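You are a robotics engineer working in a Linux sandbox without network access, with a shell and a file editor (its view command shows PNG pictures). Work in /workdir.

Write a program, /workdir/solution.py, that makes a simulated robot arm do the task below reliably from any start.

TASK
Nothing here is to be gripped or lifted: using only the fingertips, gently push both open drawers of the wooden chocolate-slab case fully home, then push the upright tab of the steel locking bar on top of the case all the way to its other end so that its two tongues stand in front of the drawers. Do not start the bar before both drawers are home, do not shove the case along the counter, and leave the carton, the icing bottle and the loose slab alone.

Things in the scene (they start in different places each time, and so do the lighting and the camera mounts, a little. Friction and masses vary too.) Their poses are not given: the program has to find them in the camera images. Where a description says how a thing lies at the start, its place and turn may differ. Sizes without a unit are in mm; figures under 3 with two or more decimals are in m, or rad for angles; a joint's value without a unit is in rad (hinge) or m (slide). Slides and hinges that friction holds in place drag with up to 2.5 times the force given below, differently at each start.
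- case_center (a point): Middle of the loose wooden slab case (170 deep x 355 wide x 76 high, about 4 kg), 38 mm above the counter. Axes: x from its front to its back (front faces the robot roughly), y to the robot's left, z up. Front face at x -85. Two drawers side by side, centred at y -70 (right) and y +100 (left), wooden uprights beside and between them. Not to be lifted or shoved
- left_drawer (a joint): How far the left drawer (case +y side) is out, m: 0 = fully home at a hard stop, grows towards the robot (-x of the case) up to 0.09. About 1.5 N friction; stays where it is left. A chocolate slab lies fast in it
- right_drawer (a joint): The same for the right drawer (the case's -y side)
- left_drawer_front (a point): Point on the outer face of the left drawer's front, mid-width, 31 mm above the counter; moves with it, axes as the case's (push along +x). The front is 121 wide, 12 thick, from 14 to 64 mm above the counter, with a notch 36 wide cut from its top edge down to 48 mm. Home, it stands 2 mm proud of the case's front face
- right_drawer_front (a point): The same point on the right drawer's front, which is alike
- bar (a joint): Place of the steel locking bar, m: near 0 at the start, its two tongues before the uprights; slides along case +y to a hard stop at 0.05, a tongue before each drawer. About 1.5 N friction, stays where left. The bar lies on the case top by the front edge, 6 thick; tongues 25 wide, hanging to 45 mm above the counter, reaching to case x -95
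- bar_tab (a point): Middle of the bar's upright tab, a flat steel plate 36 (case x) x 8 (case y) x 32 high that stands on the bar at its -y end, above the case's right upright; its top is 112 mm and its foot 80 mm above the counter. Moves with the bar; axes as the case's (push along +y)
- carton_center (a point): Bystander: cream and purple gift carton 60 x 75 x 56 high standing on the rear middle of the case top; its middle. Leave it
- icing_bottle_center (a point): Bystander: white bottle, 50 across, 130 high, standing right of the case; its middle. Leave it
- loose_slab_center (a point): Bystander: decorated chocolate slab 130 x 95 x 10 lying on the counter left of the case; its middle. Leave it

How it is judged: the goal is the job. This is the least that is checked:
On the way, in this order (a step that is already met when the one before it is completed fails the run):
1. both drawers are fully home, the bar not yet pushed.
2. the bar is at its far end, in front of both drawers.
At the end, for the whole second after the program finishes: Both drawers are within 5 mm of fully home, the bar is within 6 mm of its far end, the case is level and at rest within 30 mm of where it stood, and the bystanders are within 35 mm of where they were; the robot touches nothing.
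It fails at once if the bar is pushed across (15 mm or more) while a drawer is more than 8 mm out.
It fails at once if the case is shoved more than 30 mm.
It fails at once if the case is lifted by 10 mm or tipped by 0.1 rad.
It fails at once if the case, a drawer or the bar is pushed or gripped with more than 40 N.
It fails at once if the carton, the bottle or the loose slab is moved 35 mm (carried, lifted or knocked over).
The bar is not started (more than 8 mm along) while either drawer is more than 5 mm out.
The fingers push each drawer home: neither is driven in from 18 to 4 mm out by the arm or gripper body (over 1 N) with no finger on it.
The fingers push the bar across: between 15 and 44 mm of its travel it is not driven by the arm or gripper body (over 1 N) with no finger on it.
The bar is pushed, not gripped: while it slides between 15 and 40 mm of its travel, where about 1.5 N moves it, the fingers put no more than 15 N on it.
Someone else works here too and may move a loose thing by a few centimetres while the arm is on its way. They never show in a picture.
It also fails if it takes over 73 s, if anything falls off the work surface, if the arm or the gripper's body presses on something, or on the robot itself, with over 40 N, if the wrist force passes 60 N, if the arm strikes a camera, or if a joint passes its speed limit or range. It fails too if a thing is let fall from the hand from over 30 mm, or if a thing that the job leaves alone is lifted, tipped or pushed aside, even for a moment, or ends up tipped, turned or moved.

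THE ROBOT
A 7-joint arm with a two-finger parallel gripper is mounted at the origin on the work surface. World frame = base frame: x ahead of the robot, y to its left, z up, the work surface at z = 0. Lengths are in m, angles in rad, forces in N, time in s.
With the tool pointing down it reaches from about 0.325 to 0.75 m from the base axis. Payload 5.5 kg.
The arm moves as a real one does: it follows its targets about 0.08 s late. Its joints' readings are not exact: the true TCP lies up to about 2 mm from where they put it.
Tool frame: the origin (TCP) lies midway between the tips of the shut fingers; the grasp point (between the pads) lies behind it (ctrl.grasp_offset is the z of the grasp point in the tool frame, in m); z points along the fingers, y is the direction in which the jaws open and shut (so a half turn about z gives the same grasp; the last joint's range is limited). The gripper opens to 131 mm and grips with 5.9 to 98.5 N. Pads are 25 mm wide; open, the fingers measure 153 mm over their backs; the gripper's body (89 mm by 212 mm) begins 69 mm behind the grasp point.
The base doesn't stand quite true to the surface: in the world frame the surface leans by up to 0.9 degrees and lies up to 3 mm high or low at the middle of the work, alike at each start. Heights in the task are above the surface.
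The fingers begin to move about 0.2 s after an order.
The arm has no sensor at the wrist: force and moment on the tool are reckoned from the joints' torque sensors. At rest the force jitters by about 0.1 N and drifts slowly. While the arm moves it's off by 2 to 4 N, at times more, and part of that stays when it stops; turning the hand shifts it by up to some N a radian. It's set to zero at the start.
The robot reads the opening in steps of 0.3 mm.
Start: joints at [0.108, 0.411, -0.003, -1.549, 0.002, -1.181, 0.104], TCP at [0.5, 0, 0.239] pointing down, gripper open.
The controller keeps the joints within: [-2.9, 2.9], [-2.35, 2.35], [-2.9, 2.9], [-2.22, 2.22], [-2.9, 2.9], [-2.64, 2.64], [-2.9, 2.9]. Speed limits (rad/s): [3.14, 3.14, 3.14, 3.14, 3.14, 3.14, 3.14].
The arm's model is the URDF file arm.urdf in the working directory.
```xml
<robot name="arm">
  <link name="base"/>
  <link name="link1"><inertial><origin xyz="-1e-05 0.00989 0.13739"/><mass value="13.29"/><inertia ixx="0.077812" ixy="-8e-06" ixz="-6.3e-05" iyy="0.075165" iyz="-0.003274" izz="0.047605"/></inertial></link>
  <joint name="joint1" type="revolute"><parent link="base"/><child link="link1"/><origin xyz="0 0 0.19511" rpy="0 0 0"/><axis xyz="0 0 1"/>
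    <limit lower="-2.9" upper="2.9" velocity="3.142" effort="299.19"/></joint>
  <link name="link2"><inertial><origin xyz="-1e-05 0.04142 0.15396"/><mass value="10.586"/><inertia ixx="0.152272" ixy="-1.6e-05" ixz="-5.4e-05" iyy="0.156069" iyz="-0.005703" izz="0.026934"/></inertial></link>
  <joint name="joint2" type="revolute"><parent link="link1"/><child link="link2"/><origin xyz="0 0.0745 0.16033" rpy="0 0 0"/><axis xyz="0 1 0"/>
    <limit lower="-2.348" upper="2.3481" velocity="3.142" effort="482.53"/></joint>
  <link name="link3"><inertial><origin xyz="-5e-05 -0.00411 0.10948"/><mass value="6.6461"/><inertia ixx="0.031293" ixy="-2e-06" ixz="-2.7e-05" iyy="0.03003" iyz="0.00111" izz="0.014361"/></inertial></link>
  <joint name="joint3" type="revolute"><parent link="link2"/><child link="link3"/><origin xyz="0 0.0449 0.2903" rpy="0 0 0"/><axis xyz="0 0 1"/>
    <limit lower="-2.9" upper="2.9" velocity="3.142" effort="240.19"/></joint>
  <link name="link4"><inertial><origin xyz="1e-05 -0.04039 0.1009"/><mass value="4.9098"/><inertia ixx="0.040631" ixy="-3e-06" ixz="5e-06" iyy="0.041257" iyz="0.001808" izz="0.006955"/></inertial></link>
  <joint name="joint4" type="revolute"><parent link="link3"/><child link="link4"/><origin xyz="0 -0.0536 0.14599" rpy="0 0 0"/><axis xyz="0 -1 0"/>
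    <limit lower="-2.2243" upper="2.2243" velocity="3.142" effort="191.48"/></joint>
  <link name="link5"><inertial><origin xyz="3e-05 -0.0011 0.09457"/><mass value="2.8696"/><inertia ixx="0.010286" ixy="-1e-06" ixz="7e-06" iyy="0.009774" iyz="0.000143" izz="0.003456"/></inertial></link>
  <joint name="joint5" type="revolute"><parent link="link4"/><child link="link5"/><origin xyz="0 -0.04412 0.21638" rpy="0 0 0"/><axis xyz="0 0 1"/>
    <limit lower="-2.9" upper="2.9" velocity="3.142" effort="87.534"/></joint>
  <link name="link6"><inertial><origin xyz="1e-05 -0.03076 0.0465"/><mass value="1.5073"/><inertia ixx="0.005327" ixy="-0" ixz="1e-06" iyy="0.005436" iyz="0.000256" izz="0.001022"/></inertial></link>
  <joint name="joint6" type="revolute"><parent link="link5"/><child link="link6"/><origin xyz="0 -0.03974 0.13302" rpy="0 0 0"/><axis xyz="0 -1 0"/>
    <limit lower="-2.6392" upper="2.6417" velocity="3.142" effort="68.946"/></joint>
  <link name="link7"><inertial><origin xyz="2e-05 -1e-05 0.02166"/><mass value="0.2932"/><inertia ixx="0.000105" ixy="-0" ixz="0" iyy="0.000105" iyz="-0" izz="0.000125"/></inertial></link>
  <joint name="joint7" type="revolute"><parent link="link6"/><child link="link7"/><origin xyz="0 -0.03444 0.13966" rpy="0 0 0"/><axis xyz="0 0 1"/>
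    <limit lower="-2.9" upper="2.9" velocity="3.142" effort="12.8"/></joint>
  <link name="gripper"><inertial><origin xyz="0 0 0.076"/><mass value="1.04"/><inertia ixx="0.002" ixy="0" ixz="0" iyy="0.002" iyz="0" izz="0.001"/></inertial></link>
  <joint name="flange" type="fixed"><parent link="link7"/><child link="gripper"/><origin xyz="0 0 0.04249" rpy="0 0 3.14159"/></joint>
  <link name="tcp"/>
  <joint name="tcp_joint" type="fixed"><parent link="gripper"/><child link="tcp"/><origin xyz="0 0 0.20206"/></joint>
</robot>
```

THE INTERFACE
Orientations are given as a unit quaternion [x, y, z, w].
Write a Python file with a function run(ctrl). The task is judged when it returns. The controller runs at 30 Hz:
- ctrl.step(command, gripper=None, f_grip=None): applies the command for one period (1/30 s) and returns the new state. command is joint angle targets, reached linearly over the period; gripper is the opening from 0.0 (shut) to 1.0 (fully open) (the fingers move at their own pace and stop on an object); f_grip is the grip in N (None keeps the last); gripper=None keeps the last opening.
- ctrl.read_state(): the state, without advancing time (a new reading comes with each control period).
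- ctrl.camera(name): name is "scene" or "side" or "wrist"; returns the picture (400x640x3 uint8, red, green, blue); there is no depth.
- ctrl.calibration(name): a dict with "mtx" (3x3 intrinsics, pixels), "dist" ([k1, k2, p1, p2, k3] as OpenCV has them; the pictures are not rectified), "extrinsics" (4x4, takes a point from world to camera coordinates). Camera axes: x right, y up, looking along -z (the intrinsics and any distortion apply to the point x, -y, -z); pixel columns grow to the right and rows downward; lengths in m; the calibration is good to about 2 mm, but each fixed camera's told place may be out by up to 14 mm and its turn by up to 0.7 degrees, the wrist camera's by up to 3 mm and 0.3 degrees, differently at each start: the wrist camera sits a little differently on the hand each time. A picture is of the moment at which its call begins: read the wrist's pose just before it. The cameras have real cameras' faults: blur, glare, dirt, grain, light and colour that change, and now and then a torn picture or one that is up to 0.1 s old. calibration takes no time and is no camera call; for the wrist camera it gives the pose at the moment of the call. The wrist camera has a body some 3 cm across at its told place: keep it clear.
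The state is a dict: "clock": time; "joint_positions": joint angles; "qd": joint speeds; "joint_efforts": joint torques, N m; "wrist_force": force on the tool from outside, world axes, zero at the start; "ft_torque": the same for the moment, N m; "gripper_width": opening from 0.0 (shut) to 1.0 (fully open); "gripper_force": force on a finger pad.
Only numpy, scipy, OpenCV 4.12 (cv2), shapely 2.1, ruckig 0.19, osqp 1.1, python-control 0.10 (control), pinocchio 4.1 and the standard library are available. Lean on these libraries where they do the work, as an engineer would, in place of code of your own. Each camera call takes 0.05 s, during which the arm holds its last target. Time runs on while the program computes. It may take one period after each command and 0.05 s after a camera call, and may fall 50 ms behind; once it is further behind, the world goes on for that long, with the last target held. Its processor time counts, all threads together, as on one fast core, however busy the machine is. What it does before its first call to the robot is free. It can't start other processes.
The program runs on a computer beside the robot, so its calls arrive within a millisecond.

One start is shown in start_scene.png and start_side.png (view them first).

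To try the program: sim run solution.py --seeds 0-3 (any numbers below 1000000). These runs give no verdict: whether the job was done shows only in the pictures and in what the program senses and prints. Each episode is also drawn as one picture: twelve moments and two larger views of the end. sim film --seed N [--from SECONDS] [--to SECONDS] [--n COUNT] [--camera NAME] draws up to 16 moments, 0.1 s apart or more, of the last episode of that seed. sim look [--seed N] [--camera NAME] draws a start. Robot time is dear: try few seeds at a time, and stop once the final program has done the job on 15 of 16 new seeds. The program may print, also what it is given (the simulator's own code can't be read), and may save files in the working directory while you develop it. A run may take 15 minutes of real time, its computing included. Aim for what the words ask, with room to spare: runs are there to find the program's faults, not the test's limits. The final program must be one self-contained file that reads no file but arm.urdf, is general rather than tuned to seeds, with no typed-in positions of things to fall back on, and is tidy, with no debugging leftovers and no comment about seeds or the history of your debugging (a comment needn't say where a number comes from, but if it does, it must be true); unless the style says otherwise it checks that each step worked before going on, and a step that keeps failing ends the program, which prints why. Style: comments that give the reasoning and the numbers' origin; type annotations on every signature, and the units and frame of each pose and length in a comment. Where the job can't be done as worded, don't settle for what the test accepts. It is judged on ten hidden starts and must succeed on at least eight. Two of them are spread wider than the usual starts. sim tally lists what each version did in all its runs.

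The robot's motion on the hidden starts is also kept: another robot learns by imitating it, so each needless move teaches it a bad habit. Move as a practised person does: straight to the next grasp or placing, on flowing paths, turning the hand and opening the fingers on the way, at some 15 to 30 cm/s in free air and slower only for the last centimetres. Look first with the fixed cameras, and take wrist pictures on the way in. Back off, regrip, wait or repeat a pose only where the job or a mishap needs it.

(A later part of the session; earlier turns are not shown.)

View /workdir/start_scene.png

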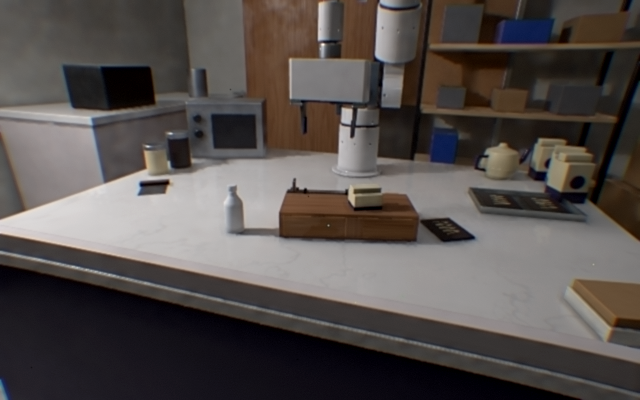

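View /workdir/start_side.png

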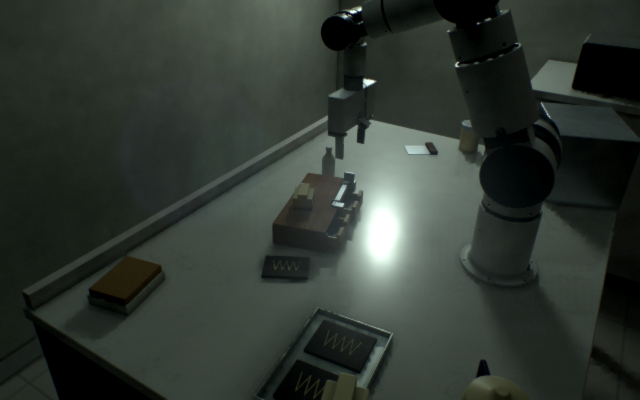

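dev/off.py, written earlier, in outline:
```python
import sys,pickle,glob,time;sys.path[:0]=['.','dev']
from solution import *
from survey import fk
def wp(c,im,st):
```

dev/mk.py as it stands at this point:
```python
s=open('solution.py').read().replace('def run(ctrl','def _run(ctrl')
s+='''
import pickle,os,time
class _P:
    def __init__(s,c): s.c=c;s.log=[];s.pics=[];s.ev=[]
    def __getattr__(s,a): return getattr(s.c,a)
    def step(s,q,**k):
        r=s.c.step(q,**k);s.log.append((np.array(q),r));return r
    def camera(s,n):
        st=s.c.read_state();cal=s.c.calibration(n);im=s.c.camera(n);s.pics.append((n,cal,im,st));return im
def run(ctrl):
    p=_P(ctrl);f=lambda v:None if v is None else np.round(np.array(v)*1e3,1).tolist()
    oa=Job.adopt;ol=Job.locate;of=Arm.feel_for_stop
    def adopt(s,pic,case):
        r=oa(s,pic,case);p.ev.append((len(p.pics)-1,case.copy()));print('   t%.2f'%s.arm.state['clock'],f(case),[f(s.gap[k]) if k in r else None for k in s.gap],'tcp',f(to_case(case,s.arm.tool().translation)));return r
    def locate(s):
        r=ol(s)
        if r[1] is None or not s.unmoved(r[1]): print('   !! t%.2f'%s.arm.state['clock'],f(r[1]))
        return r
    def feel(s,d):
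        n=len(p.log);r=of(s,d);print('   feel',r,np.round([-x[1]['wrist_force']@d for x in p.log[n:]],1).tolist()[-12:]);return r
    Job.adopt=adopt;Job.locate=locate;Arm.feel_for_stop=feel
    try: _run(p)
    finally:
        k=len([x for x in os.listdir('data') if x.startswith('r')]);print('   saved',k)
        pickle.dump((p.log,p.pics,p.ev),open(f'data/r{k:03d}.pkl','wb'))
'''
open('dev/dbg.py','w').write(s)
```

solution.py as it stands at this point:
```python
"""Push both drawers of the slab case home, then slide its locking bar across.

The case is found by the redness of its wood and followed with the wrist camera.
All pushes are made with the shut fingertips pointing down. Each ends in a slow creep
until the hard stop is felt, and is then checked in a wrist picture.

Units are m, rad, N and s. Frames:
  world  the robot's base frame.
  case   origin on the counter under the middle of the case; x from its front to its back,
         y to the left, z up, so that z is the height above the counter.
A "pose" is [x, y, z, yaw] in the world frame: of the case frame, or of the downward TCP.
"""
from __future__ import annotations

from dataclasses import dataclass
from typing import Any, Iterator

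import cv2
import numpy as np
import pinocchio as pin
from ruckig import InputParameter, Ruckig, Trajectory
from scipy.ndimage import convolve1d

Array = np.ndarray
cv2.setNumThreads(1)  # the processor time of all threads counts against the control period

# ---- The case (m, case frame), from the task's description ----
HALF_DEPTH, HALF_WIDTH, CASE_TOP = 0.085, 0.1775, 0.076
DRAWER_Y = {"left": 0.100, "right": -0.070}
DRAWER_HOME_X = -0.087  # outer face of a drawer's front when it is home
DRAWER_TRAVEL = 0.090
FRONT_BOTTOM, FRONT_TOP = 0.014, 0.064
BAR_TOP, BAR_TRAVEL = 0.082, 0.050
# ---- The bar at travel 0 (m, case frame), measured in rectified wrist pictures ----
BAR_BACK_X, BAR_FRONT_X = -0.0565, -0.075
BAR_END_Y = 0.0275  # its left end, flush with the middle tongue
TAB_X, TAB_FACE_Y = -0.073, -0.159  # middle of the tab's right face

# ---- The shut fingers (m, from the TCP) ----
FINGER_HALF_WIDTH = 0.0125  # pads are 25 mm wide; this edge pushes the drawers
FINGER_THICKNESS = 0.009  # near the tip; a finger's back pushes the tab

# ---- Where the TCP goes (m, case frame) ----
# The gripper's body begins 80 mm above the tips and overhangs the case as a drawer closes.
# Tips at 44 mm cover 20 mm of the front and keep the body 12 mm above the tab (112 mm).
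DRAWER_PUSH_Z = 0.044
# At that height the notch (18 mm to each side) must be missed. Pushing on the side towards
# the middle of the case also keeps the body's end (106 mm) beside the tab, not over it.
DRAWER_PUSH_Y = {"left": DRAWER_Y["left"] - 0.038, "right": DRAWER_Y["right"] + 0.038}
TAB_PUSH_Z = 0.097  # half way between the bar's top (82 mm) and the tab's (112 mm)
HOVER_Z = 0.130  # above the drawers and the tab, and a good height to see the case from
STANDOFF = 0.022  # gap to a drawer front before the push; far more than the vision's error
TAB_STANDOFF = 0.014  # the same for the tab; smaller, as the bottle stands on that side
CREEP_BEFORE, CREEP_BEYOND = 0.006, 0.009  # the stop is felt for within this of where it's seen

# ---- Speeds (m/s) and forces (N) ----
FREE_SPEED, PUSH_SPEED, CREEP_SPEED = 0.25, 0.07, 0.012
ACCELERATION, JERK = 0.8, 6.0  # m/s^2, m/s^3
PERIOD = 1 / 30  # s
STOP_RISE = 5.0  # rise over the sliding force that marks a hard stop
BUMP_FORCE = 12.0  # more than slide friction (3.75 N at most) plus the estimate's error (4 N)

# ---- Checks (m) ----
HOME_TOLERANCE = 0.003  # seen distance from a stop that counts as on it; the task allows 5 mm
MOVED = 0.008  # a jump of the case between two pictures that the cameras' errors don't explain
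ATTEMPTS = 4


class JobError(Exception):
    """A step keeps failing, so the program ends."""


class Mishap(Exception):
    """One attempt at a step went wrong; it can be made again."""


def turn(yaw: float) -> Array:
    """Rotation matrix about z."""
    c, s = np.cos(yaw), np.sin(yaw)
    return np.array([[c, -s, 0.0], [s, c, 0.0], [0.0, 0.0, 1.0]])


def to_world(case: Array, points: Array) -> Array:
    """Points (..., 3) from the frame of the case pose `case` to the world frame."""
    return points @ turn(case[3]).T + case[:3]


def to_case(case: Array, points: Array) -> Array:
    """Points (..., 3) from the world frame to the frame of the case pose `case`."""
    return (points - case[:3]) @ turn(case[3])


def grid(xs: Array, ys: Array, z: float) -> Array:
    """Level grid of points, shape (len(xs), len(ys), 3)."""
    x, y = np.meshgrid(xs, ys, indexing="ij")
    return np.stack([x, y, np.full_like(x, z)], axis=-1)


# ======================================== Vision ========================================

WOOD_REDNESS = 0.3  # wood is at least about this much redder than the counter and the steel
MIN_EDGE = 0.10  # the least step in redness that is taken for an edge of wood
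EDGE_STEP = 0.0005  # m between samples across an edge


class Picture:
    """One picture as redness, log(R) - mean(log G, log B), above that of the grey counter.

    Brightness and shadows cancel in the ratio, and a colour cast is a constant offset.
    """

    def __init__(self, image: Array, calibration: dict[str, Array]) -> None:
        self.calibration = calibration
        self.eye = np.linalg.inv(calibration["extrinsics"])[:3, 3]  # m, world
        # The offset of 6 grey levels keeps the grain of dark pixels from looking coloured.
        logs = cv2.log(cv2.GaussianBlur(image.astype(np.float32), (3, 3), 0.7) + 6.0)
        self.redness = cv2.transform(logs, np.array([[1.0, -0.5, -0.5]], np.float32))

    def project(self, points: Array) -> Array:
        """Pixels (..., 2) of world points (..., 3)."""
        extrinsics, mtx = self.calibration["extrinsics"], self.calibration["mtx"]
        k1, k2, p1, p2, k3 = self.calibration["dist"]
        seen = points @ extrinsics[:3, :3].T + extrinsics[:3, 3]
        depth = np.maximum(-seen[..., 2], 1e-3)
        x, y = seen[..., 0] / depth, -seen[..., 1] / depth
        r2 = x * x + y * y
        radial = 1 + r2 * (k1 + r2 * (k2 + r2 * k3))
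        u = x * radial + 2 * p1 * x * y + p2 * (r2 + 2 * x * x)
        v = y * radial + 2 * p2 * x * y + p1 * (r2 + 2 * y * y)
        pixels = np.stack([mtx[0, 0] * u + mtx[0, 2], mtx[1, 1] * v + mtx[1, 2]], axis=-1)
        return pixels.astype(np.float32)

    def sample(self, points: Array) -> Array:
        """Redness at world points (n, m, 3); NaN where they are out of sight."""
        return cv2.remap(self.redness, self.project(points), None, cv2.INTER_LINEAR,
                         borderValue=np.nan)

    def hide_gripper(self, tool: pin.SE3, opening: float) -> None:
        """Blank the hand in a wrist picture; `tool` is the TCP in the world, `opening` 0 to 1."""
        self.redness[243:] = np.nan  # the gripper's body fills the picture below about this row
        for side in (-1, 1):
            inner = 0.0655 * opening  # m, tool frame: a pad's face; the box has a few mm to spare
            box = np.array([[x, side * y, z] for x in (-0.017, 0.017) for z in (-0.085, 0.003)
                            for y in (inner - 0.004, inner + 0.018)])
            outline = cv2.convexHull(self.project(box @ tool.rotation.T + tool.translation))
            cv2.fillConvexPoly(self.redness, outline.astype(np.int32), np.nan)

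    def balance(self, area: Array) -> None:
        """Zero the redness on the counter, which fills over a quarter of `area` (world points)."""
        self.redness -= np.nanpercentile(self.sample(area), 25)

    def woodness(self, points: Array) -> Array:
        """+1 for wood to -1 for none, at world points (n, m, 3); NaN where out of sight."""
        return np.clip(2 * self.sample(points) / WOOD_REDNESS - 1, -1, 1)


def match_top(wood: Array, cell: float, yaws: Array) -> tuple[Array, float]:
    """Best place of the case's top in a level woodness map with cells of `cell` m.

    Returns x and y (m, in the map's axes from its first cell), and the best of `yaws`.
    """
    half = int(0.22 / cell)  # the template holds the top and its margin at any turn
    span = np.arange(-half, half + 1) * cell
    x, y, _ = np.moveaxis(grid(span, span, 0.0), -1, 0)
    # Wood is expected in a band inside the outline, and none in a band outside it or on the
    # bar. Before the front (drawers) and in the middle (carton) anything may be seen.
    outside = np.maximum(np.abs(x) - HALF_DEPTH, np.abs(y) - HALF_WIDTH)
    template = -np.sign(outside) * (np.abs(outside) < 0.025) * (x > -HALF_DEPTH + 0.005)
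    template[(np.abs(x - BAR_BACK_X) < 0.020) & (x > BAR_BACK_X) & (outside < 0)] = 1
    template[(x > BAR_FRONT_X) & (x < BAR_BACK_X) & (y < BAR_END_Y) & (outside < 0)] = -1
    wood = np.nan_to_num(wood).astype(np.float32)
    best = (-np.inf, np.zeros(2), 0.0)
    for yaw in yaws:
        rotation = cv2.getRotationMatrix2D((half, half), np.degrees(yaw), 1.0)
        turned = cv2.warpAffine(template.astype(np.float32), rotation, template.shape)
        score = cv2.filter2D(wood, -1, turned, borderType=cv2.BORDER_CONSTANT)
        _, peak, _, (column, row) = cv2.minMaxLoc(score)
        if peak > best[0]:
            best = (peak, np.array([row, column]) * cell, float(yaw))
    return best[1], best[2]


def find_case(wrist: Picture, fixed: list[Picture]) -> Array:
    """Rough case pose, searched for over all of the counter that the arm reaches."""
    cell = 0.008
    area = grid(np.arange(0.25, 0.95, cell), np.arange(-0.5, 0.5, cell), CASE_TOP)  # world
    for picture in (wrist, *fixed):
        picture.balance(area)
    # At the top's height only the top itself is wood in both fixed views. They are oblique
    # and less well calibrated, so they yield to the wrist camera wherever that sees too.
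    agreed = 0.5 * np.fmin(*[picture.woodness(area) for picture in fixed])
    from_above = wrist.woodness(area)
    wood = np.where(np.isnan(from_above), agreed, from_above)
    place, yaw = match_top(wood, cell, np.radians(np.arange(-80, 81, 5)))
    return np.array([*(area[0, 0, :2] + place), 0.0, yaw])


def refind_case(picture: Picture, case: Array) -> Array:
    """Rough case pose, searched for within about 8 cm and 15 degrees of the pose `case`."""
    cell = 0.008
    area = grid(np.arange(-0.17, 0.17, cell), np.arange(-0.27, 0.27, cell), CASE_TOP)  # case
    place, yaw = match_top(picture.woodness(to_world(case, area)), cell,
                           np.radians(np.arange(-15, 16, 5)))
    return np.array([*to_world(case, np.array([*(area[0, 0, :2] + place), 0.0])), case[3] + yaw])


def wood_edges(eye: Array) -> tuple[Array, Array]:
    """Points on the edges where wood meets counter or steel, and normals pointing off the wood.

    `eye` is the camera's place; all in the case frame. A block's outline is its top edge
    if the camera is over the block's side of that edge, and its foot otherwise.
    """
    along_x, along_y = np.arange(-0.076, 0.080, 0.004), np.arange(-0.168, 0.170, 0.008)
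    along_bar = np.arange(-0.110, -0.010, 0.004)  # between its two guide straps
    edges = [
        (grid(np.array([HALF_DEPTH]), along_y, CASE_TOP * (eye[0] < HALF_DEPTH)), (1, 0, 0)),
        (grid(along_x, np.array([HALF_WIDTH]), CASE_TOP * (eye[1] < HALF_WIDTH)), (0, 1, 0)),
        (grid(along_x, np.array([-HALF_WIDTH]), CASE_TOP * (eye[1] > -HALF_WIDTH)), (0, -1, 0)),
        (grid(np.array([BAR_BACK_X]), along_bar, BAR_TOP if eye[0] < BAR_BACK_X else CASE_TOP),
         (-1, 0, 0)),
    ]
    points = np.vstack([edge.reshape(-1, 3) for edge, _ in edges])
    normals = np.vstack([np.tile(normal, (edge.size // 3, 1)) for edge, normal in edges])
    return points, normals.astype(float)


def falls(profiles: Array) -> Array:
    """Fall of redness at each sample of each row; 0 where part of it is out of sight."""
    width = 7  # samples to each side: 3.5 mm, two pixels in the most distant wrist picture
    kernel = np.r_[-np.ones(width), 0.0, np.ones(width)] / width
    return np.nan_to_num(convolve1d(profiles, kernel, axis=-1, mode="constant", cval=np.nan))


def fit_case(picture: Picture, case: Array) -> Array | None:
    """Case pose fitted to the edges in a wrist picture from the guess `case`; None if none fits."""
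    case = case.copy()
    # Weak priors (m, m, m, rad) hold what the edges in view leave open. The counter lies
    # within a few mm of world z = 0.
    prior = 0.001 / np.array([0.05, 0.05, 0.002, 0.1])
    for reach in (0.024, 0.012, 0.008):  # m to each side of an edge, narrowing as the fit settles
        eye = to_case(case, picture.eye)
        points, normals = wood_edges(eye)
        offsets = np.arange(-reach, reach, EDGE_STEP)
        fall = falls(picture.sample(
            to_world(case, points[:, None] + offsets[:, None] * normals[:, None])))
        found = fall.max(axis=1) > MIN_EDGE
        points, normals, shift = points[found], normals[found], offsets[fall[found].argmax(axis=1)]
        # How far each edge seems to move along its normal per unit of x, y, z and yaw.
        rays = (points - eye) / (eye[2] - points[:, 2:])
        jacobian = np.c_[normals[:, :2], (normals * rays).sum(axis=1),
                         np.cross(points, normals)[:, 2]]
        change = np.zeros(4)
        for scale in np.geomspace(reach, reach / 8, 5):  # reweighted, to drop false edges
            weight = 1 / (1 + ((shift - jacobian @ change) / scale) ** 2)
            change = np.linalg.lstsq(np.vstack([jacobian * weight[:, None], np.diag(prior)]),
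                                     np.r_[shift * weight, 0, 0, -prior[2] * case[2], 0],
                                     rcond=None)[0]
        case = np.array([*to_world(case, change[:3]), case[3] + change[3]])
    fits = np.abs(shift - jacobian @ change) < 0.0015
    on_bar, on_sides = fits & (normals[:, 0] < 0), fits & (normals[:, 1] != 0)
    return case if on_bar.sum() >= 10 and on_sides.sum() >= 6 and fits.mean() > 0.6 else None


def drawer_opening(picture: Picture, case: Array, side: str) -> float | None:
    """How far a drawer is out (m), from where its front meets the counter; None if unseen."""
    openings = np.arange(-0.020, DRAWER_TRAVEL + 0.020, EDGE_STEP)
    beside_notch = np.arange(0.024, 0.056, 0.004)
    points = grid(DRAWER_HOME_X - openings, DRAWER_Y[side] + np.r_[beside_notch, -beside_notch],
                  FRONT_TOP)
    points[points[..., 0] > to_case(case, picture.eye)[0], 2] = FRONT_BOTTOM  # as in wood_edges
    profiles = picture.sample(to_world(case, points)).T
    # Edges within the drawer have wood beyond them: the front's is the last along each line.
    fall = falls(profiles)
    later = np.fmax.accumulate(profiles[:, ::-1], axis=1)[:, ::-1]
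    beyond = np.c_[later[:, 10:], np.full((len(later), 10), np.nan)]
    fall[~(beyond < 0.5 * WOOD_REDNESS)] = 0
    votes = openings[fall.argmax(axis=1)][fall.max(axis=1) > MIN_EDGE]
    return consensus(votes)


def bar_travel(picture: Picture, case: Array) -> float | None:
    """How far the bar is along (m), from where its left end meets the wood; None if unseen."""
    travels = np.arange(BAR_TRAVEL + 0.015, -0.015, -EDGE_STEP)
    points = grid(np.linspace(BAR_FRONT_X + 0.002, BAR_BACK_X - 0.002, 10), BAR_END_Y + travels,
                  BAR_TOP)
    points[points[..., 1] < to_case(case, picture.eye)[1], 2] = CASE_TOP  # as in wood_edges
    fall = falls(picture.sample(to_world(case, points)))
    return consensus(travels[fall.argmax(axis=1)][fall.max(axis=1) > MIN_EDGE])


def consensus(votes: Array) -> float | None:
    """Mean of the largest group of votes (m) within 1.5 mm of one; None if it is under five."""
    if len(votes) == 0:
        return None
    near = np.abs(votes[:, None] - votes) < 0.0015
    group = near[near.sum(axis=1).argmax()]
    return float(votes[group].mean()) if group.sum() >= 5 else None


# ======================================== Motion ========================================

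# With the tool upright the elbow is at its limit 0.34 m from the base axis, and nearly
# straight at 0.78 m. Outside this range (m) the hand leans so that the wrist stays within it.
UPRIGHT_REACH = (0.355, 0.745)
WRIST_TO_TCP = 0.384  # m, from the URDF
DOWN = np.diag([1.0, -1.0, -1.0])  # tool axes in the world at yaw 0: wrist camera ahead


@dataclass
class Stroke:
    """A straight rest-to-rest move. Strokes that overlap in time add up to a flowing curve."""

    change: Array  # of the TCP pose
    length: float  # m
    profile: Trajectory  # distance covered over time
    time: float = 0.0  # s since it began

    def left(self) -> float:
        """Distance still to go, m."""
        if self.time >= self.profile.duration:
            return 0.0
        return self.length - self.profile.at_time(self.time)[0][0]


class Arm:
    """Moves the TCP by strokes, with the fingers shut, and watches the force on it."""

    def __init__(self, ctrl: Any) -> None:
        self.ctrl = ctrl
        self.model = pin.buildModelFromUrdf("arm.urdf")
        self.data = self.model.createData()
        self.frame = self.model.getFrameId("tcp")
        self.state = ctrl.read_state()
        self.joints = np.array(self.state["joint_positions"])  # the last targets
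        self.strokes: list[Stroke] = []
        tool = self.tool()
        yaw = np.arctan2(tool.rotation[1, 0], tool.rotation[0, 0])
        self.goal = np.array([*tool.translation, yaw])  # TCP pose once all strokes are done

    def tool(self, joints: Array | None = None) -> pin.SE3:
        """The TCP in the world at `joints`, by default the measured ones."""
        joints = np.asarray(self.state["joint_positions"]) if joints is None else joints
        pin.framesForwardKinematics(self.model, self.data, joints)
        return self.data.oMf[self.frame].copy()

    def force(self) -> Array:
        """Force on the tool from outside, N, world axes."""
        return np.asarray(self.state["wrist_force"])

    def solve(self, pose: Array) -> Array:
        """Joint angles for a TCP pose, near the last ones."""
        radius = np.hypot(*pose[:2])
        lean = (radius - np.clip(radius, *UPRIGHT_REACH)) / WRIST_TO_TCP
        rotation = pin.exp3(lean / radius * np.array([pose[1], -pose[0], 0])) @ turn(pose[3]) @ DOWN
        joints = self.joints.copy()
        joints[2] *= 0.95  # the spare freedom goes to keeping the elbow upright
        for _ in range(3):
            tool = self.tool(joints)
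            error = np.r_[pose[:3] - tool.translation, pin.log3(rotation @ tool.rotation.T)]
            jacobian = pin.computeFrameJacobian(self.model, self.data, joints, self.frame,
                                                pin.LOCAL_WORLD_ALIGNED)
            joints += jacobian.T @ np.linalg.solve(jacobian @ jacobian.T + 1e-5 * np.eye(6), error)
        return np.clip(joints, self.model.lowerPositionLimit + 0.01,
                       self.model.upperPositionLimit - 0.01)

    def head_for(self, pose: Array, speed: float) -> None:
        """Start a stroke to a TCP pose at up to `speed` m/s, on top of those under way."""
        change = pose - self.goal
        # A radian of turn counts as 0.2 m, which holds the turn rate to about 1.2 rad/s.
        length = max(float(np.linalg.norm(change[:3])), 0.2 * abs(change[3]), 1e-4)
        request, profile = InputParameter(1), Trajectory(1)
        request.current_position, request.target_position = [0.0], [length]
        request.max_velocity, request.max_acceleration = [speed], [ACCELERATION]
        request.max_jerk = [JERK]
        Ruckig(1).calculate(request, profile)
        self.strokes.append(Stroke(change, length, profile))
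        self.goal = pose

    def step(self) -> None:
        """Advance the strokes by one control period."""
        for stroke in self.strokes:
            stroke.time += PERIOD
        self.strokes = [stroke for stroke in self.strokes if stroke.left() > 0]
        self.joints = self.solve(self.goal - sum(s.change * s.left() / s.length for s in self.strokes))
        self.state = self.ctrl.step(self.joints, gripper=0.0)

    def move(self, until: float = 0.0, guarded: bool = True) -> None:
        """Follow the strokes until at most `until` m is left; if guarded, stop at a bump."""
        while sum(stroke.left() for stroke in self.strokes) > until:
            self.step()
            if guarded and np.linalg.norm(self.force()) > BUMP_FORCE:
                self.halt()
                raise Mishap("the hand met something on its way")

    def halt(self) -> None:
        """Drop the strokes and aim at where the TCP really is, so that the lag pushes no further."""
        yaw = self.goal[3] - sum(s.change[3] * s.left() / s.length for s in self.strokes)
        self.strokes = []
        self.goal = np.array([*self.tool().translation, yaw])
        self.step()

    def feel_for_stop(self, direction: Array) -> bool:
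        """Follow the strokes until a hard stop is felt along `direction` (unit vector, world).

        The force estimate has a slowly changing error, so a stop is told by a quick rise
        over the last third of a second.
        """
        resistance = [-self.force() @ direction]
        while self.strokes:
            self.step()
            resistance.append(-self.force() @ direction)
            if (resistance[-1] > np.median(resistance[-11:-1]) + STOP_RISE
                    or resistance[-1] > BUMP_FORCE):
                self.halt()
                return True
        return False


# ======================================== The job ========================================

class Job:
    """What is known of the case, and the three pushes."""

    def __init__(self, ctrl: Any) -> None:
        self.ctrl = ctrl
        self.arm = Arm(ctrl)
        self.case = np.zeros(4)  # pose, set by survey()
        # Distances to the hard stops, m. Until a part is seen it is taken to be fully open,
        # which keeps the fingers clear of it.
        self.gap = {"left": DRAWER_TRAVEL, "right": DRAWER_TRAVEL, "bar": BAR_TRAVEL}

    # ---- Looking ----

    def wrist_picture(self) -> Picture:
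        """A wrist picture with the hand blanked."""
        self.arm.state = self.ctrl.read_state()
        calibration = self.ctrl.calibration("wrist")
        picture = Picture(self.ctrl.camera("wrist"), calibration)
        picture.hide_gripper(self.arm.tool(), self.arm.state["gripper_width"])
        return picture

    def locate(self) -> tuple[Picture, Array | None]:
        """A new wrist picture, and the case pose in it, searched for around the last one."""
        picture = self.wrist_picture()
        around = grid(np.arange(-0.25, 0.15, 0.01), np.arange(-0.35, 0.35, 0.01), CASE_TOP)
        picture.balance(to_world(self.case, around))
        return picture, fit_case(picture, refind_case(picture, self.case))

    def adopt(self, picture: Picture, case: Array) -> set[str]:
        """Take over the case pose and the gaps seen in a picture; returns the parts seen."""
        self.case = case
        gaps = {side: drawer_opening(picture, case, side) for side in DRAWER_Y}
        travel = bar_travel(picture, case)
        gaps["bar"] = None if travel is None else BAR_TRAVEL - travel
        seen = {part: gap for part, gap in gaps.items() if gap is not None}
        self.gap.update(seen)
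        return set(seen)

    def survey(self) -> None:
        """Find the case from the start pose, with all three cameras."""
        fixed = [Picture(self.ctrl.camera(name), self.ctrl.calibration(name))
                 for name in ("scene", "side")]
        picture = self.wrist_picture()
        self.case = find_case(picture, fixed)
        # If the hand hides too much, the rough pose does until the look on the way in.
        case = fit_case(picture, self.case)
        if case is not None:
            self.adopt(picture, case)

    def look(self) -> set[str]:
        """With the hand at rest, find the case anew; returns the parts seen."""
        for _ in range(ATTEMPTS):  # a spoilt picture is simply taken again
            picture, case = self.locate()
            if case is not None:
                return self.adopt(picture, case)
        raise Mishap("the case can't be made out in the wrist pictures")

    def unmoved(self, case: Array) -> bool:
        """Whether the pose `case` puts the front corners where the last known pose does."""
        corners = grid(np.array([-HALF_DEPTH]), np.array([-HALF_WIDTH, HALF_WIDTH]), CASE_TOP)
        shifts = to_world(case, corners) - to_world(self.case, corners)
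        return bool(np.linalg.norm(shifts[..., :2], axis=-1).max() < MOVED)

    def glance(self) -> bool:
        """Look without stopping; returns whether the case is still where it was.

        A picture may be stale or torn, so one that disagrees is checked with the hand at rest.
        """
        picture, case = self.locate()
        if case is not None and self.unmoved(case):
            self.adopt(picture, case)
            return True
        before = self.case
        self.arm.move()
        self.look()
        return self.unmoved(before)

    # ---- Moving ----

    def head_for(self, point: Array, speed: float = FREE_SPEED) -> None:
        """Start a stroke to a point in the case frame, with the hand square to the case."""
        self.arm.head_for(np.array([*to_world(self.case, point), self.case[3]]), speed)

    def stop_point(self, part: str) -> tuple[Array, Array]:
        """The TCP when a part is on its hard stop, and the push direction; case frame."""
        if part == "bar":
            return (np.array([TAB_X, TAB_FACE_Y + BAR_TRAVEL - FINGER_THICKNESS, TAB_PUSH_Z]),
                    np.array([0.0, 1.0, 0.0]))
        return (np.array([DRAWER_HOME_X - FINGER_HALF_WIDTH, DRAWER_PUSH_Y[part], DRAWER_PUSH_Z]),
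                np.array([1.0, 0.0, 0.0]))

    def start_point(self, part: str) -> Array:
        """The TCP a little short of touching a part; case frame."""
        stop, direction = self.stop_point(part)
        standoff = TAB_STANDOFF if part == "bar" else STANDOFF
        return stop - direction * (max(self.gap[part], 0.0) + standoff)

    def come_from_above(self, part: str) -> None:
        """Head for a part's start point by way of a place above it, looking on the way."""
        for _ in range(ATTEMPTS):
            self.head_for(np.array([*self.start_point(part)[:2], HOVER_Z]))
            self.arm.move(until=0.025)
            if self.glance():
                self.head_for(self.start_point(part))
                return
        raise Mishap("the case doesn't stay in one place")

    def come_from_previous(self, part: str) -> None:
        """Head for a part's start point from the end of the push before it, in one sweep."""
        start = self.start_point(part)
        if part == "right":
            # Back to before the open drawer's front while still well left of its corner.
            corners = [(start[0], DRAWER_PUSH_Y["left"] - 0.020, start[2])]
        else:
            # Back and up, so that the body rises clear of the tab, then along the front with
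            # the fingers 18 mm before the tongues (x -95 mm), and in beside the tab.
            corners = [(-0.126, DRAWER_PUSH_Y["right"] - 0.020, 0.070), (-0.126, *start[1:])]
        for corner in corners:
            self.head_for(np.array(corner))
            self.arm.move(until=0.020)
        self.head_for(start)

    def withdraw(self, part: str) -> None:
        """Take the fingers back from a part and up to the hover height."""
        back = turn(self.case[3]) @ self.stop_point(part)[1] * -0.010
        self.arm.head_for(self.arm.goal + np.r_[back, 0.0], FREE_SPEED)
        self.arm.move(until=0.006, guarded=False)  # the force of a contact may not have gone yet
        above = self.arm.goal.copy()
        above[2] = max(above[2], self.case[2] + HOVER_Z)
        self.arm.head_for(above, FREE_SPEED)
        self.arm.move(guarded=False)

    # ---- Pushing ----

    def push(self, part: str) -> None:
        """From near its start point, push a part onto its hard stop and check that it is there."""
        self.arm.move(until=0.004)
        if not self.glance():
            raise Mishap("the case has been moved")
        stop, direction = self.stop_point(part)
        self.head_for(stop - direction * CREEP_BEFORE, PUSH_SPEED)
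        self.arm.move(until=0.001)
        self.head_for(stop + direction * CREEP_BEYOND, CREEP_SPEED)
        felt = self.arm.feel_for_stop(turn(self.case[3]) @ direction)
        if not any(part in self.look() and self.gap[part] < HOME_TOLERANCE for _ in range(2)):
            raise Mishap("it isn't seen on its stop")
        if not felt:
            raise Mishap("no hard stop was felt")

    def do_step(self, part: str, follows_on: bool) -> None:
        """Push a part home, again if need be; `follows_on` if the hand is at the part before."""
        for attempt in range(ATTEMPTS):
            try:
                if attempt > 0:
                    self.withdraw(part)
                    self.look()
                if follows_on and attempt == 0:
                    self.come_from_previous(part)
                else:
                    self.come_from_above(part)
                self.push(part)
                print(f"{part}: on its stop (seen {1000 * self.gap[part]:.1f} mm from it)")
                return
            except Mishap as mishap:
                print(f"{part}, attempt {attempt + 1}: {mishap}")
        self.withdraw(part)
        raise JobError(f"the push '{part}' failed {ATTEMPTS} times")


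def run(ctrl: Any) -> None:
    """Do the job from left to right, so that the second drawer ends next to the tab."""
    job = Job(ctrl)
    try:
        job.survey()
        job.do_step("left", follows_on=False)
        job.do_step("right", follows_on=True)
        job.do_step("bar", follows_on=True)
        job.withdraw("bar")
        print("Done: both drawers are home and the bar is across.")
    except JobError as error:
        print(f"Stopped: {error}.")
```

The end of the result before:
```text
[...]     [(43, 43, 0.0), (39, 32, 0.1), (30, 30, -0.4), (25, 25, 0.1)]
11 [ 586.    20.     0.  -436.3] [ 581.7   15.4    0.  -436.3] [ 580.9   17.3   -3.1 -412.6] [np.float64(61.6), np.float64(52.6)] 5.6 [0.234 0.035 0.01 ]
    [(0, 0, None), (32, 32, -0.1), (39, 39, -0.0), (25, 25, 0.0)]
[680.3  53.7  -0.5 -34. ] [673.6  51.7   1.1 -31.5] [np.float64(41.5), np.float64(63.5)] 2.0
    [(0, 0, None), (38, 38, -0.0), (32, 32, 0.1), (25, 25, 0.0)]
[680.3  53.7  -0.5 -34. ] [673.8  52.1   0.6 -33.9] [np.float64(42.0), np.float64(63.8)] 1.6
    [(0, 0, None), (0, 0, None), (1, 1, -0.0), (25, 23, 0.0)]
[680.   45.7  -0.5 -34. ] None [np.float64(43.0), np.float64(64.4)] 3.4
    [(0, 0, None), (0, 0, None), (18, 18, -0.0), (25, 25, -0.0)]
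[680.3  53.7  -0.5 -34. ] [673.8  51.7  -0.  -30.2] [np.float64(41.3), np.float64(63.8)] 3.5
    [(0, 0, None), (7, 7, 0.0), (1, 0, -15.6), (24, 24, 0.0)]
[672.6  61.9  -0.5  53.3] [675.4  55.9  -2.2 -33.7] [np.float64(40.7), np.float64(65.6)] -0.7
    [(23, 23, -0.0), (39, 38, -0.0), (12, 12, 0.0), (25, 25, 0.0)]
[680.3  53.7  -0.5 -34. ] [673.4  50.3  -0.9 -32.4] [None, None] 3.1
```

```bash
cd /workdir; cat > dev/p.py <<'E'
from off import *
import scipy.signal as sg
a=np.random.rand(43,68).astype('f');k=np.random.rand(55,55).astype('f');b=np.random.rand(88,125).astype('f')
for A in (a,b):
 for n,g in (('f2d',lambda:cv2.filter2D(A,-1,k,borderType=0)),('fft',lambda:sg.fftconvolve(A,k,'same')),('mt',lambda:cv2.matchTemplate(np.pad(A,27),k,cv2.TM_CCORR))):
    g();t=time.time();[g() for _ in range(10)];print(n,(time.time()-t)*100)
o,l=pickle.load(open('data/v.pkl','rb'));c=np.array([.6737,.0519,0.0005,-.0325]);R=[]
def show(w,im,c):
    P=to_world(c,grid(np.arange(.1,-.1,-.0005),np.arange(-.14,-.21,-.0005),.076))
    return np.hstack([cv2.convertScaleAbs(cv2.remap(im[:,:,::-1],w.project(P),None,1),alpha=1.5),cv2.cvtColor(np.clip(np.nan_to_num(w.sample(P))*400+40,0,255).astype('u1'),8)])
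for x in o[:4]:
    w=wp(*x['wrist'],x['state']);R.append(show(w,x['wrist'][1],c))
    if x is o[2]:
        print(to_case(c,w.eye));ys=np.arange(-.17,-.2,-.001);print(np.c_[ys*1e3,np.nanmedian(w.sample(to_world(c,grid(np.arange(-.04,.05,.004),ys,0.))),0)].round(2).T)
d=pickle.load(open('data/s03.pkl','rb'));R.append(show(wp(*d['wrist'][0],d['state']),d['wrist'][0][1],np.array([.5848,-.1516,-.0016,-.0088])))
cv2.imwrite('pics/a.png',np.hstack(R))
E
PYTHONPATH=dev python3 dev/p.py
```

View /workdir/pics/a.png

```text
Traceback (most recent call last):
  File "/workdir/dev/p.py", line 1, in <module>
    from off import *
  File "/workdir/dev/off.py", line 2, in <module>
    from solution import *
  File "/workdir/solution.py", line 18, in <module>
    import cv2
ModuleNotFoundError: No module named 'cv2'
```

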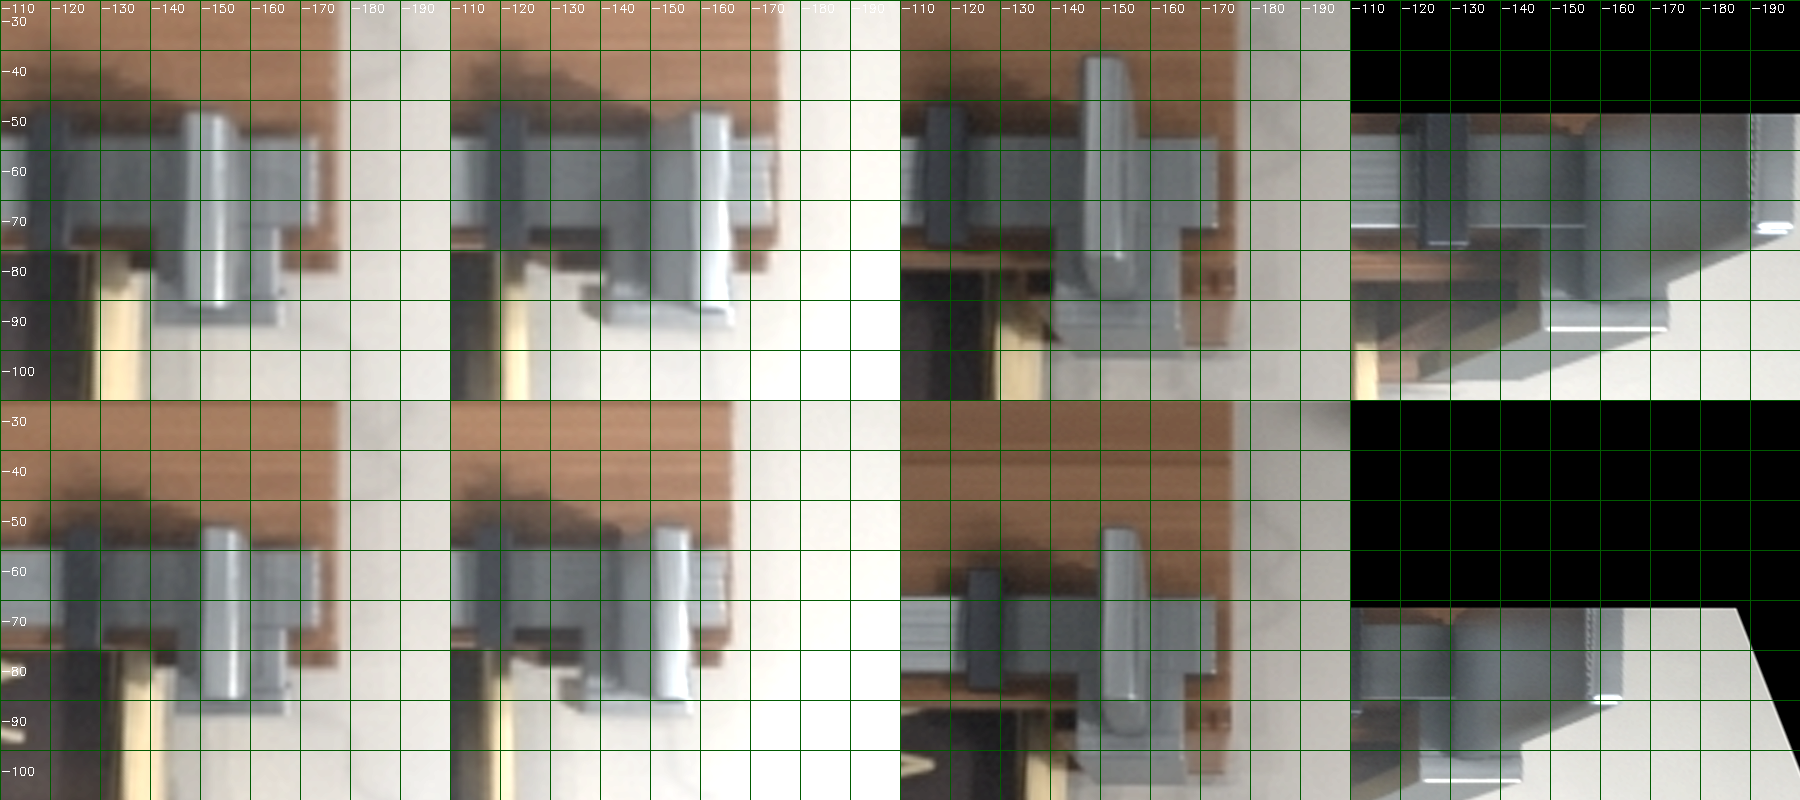

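```bash
cd /workdir; python3 dev/p.py
```

View /workdir/pics/a.png

```text
f2d 4.600691795349121
fft 0.2479076385498047
mt 4.727411270141602
f2d 6.737422943115234
fft 0.5018711090087891
mt 0.3989696502685547
[-0.0765996  -0.2219264   0.31604023]
[[-170.   -171.   -172.   -173.   -174.   -175.   -176.   -177.   -178.
  -179.   -180.   -181.   -182.   -183.   -184.   -185.   -186.   -187.
  -188.   -189.   -190.   -191.   -192.   -193.   -194.   -195.   -196.
  -197.   -198.   -199.  ]
 [   0.22    0.21    0.2     0.19    0.18    0.17    0.15    0.12    0.1
     0.08    0.06    0.05    0.05    0.04    0.04    0.04    0.04    0.04
     0.04    0.04    0.04    0.04    0.04    0.04    0.04    0.04    0.04
     0.04    0.04    0.04]]
```

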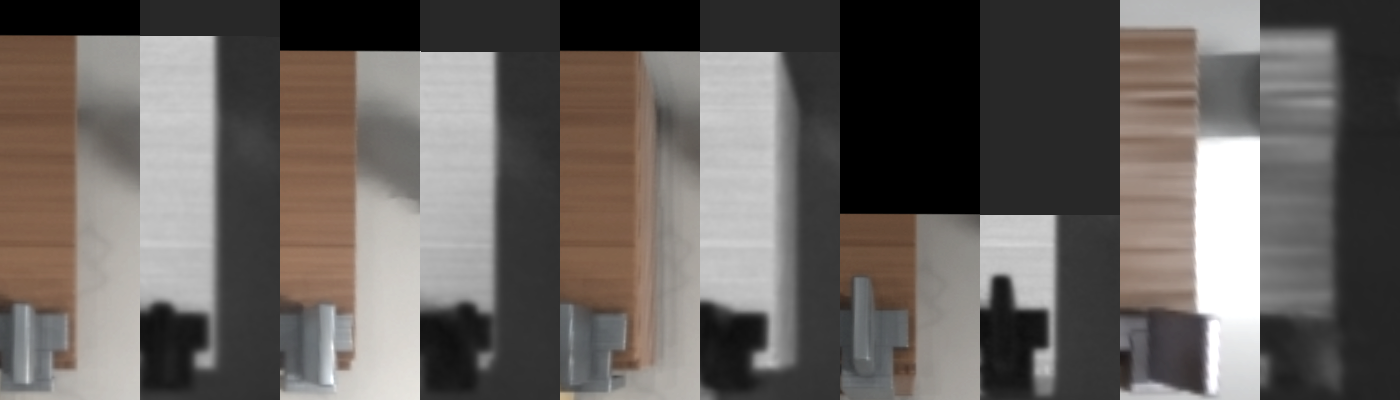

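```bash
cd /workdir; python3 - <<'E'
s=open('solution.py').read()
s=s.replace("MIN_EDGE = 0.10","MIN_EDGE = 0.05")
s=s.replace("""        fall = falls(picture.sample(
            to_world(case, points[:, None] + offsets[:, None] * normals[:, None])))
""","""        across = points[:, None] + offsets[:, None] * normals[:, None]
        profiles = picture.sample(to_world(case, across))
        # A side seen at a grazing angle is pale. A cap hides the step from the top down to it.
        feet = points[:, 2] == 0
        profiles[feet] = np.minimum(profiles[feet], 0.5 * WOOD_REDNESS)
        fall = falls(profiles)
""")
s=s.replace("cv2.filter2D(wood, -1, turned, borderType=cv2.BORDER_CONSTANT)",'fftconvolve(wood, turned[::-1, ::-1], mode="same")').replace("import convolve1d\n","import convolve1d\nfrom scipy.signal import fftconvolve\n").replace("cell = 0.008","cell = 0.005").replace("np.arange(-15, 16, 5)","np.arange(-15, 16, 3)").replace("np.arange(-80, 81, 5)","np.arange(-80, 81, 4)")
open('solution.py','w').write(s)
E
python3 dev/off.py; python3 dev/mk.py; sim run dev/dbg.py --seeds 9-10
```

```text
0 [560.   -5.    0.  -69.8] [560.   -5.    0.  -69.8] [560.8  -3.2  -0.5 -60.7] [np.float64(68.3), np.float64(54.5)] 0.9 [0.094 0.011 0.011]
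1 [595.   95.    0.  628.3] [591.   92.1   0.  628.3] [592.7  93.2  -2.4 616. ] [np.float64(33.9), np.float64(48.0)] 1.9 [0.089 0.01  0.01 ]
2 [635.   65.    0.  139.6] [635.   65.    0.  139.6] [632.7  63.3  -2.  167.1] [np.float64(78.3), np.float64(62.7)] 3.1 [0.097 0.013 0.013]
3 [ 585. -150.    0.    0.] [ 585. -150.    0.    0.] [ 584.9 -151.5   -2.    -9.8] [np.float64(41.2), np.float64(59.9)] 2.3 [0.105 0.01  0.009]
4 [ 665.     0.     0.  -209.4] [ 665.     0.     0.  -209.4] [ 668.4    1.5   -3.9 -214.4] [np.float64(78.8), np.float64(75.9)] 0.4 [0.085 0.01  0.01 ]
5 [ 600.   145.     0.  -279.3] [ 600.   145.     0.  -279.3] [ 600.3  148.3   -1.6 -299.9] [np.float64(46.2), np.float64(50.9)] 3.9 [0.08 0.01 0.01]
6 [ 550.  -110.     0.  -209.4] [ 550.  -110.     0.  -209.4] [ 550.3 -109.8   -1.9 -211.8] [np.float64(30.1), None] 4.2 [0.116 0.014 0.016]
7 [ 640.     5.     0.  -628.3] [ 640.     5.     0.  -628.3] [ 639.1    6.6   -2.  -626.1] [np.float64(81.4), np.float64(69.2)] 4.0 [0.088 0.011 0.011]
8 [605.  125.    0.  139.6] [605.  125.    0.  139.6] [605.5 126.6  -2.  154.2] [np.float64(38.7), np.float64(58.0)] 4.5 [0.082 0.01  0.01 ]
9 [675.  50.   0.   0.] [675.  50.   0.   0.] [674.3  51.9  -0.4 -34.6] [np.float64(42.6), np.float64(64.0)] 2.4 [0.094 0.011 0.01 ]
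10 [ 665.  -105.     0.  -418.9] [ 665.  -105.     0.  -418.9] [ 665.2 -104.6   -4.8 -418.4] [np.float64(35.9), np.float64(69.1)] -0.0 [0.09 0.01 0.01]
11 [ 580.    15.     0.  -418.9] [ 580.    15.     0.  -418.9] [ 580.9   17.2   -3.1 -412.8] [np.float64(61.7), np.float64(52.6)] 5.6 [0.103 0.01  0.01 ]
[674.3  51.9  -0.4 -34.6] [673.6  51.7   1.1 -31.4] [np.float64(41.5), np.float64(63.5)] 2.0
[674.3  51.9  -0.4 -34.6] [673.8  52.1   0.7 -33.3] [np.float64(42.0), np.float64(63.8)] 1.4
[674.   41.9  -0.4 -34.6] [673.9  51.8   0.  -34.7] [np.float64(42.5), np.float64(63.8)] 3.1
[679.3  51.7  -0.4 -34.6] [673.8  51.7  -0.  -30.1] [np.float64(41.3), np.float64(63.8)] 3.5
[674.5  56.9  -0.4  17.8] [675.5  55.7  -2.2 -35.2] [np.float64(40.8), np.float64(65.6)] -0.7
[674.3  51.9  -0.4 -34.6] [673.4  50.3  -0.8 -32.1] [np.float64(41.6), np.float64(63.7)] 2.9
seed 9: ran (14.7 s)
  peaks (forces smoothed over 0.04 s; joint_speed as a share of its limit): {'wrist_N': 25.51, 'joint_speed': 0.17}
  printed:
       t0.10 [674.3, 51.9, -0.4, -34.4] [42.6, 63.9, 47.9] tcp [-172.5, -56.8, 238.7]
       t0.95 [673.6, 52.8, -1.4, -25.6] [41.6, 64.6, 47.1] tcp [-163.4, 38.2, 156.5]
       t1.67 [673.6, 52.0, -0.8, -31.5] [42.8, 65.0, 48.4] tcp [-164.2, 63.8, 50.7]
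       feel True [3.5, 3.2, 3.3, 3.1, 3.1, 3.4, 2.9, 5.0, 5.7, 6.9, 8.6, 9.9]
       t3.28 [674.2, 52.0, -0.0, -24.3] [-1.3, 0.4, 48.2] tcp [-101.4, 63.8, 43.0]
    left: on its stop (seen -1.3 mm from it)
    right, attempt 1: the hand met something on its way
       t5.13 [673.5, 49.3, -0.1, -23.7] [-0.6, 69.0, 47.6] tcp [-131.8, -2.0, 130.4]
       t5.62 [673.5, 48.7, 0.0, -23.4] [-0.7, 68.9, 47.5] tcp [-160.2, -13.6, 129.1]
       t6.33 [673.4, 50.1, -0.3, -24.6] [-5.6, 69.1, 48.1] tcp [-188.3, -34.9, 55.7]
       feel True [4.6, 4.6, 4.3, 4.3, 4.6, 4.9, 5.2, 7.2, 8.2, 9.1, 11.1, 12.7]
       t8.35 [672.0, 49.6, 0.5, -21.6] [-2.1, -1.0, 48.3] tcp [-99.8, -30.7, 42.9]
    right: on its stop (seen -1.0 mm from it)
    bar, attempt 1: the hand met something on its way
       t9.50 [673.3, 49.4, 0.1, -25.0] [-0.3, -0.5, 48.9] tcp [-100.3, -39.3, 129.3]
       t10.28 [673.2, 48.8, 1.4, -26.7] [-1.2, -1.0, 48.1] tcp [-79.6, -153.2, 132.3]
       t10.73 [672.5, 50.0, 1.3, -24.7] [-1.9, -1.2, 49.3] tcp [-69.7, -180.3, 107.8]
       feel True [4.7, 4.5, 4.6, 6.5, 7.4, 7.6, 9.2, 10.1, 10.6, 11.8, 13.3, 14.0]
       t12.58 [672.8, 49.5, 0.9, -26.3] [-1.4, -0.5, 0.4] tcp [-73.4, -118.5, 97.5]
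    bar: on its stop (seen 0.4 mm from it)
    Done: both drawers are home and the bar is across.
       saved 1
seed 10: ran (14.53 s)
  peaks (forces smoothed over 0.04 s; joint_speed as a share of its limit): {'wrist_N': 22.75, 'joint_speed': 0.26}
  printed:
       t0.10 [665.1, -104.6, -4.8, -418.6] [35.7, 69.0, 49.9] tcp [-193.8, 29.4, 243.1]
       t0.78 [666.1, -105.5, -5.6, -426.5] [36.8, 69.0, 49.8] tcp [-169.9, 52.5, 167.9]
       t1.50 [665.9, -104.4, -4.1, -416.1] [33.9, 67.1, 50.7] tcp [-154.3, 63.6, 53.3]
       feel True [2.4, 2.3, 2.2, 1.7, 2.1, 2.3, 2.3, 2.5, 5.1, 6.2, 8.0, 9.8]
       t3.18 [664.4, -103.9, -3.1, -415.6] [-1.5, -1.9, 50.8] tcp [-97.6, 62.1, 43.1]
    left: on its stop (seen -1.5 mm from it)
    right, attempt 1: the hand met something on its way
       t5.10 [664.5, -106.9, -2.9, -407.7] [-1.0, 69.7, 49.9] tcp [-132.4, -5.7, 130.4]
       t5.58 [664.4, -107.4, -2.6, -409.9] [-0.9, 68.5, 49.8] tcp [-160.8, -18.4, 129.3]
       t6.30 [664.3, -106.7, -2.4, -401.5] [-0.8, 69.3, 50.1] tcp [-187.6, -31.4, 55.1]
       feel True [3.3, 3.2, 3.5, 3.6, 3.2, 2.6, 2.5, 5.0, 6.7, 8.0, 9.7, 11.3]
       t8.52 [663.2, -106.3, -2.0, -404.1] [-2.1, -2.2, 50.4] tcp [-97.5, -32.0, 43.5]
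    right: on its stop (seen -2.2 mm from it)
    bar, attempt 1: the hand met something on its way
       t9.67 [664.0, -106.8, -2.2, -406.7] [-1.4, -1.7, 50.4] tcp [-98.3, -41.3, 129.2]
       t10.45 [663.1, -107.9, 0.3, -406.3] [-2.6, -1.8, 50.3] tcp [-77.2, -151.3, 131.7]
       t10.90 [662.7, -108.0, -0.8, -407.2] [-2.9, -1.1, 49.2] tcp [-70.7, -182.0, 108.2]
       feel True [1.3, 0.8, 1.0, 1.6, 2.0, 2.4, 2.3, 2.5, 5.6, 6.3, 7.2, 8.6]
       t12.42 [663.3, -107.1, -0.8, -407.6] [-2.0, -0.9, 1.0] tcp [-73.9, -122.5, 96.4]
    bar: on its stop (seen 1.0 mm from it)
    Done: both drawers are home and the bar is across.
       saved 0
seed 9 drawn, picture: /workdir/pics/film_15_9.png
seed 10 drawn, picture: /workdir/pics/film_15_10.png
2 run
```

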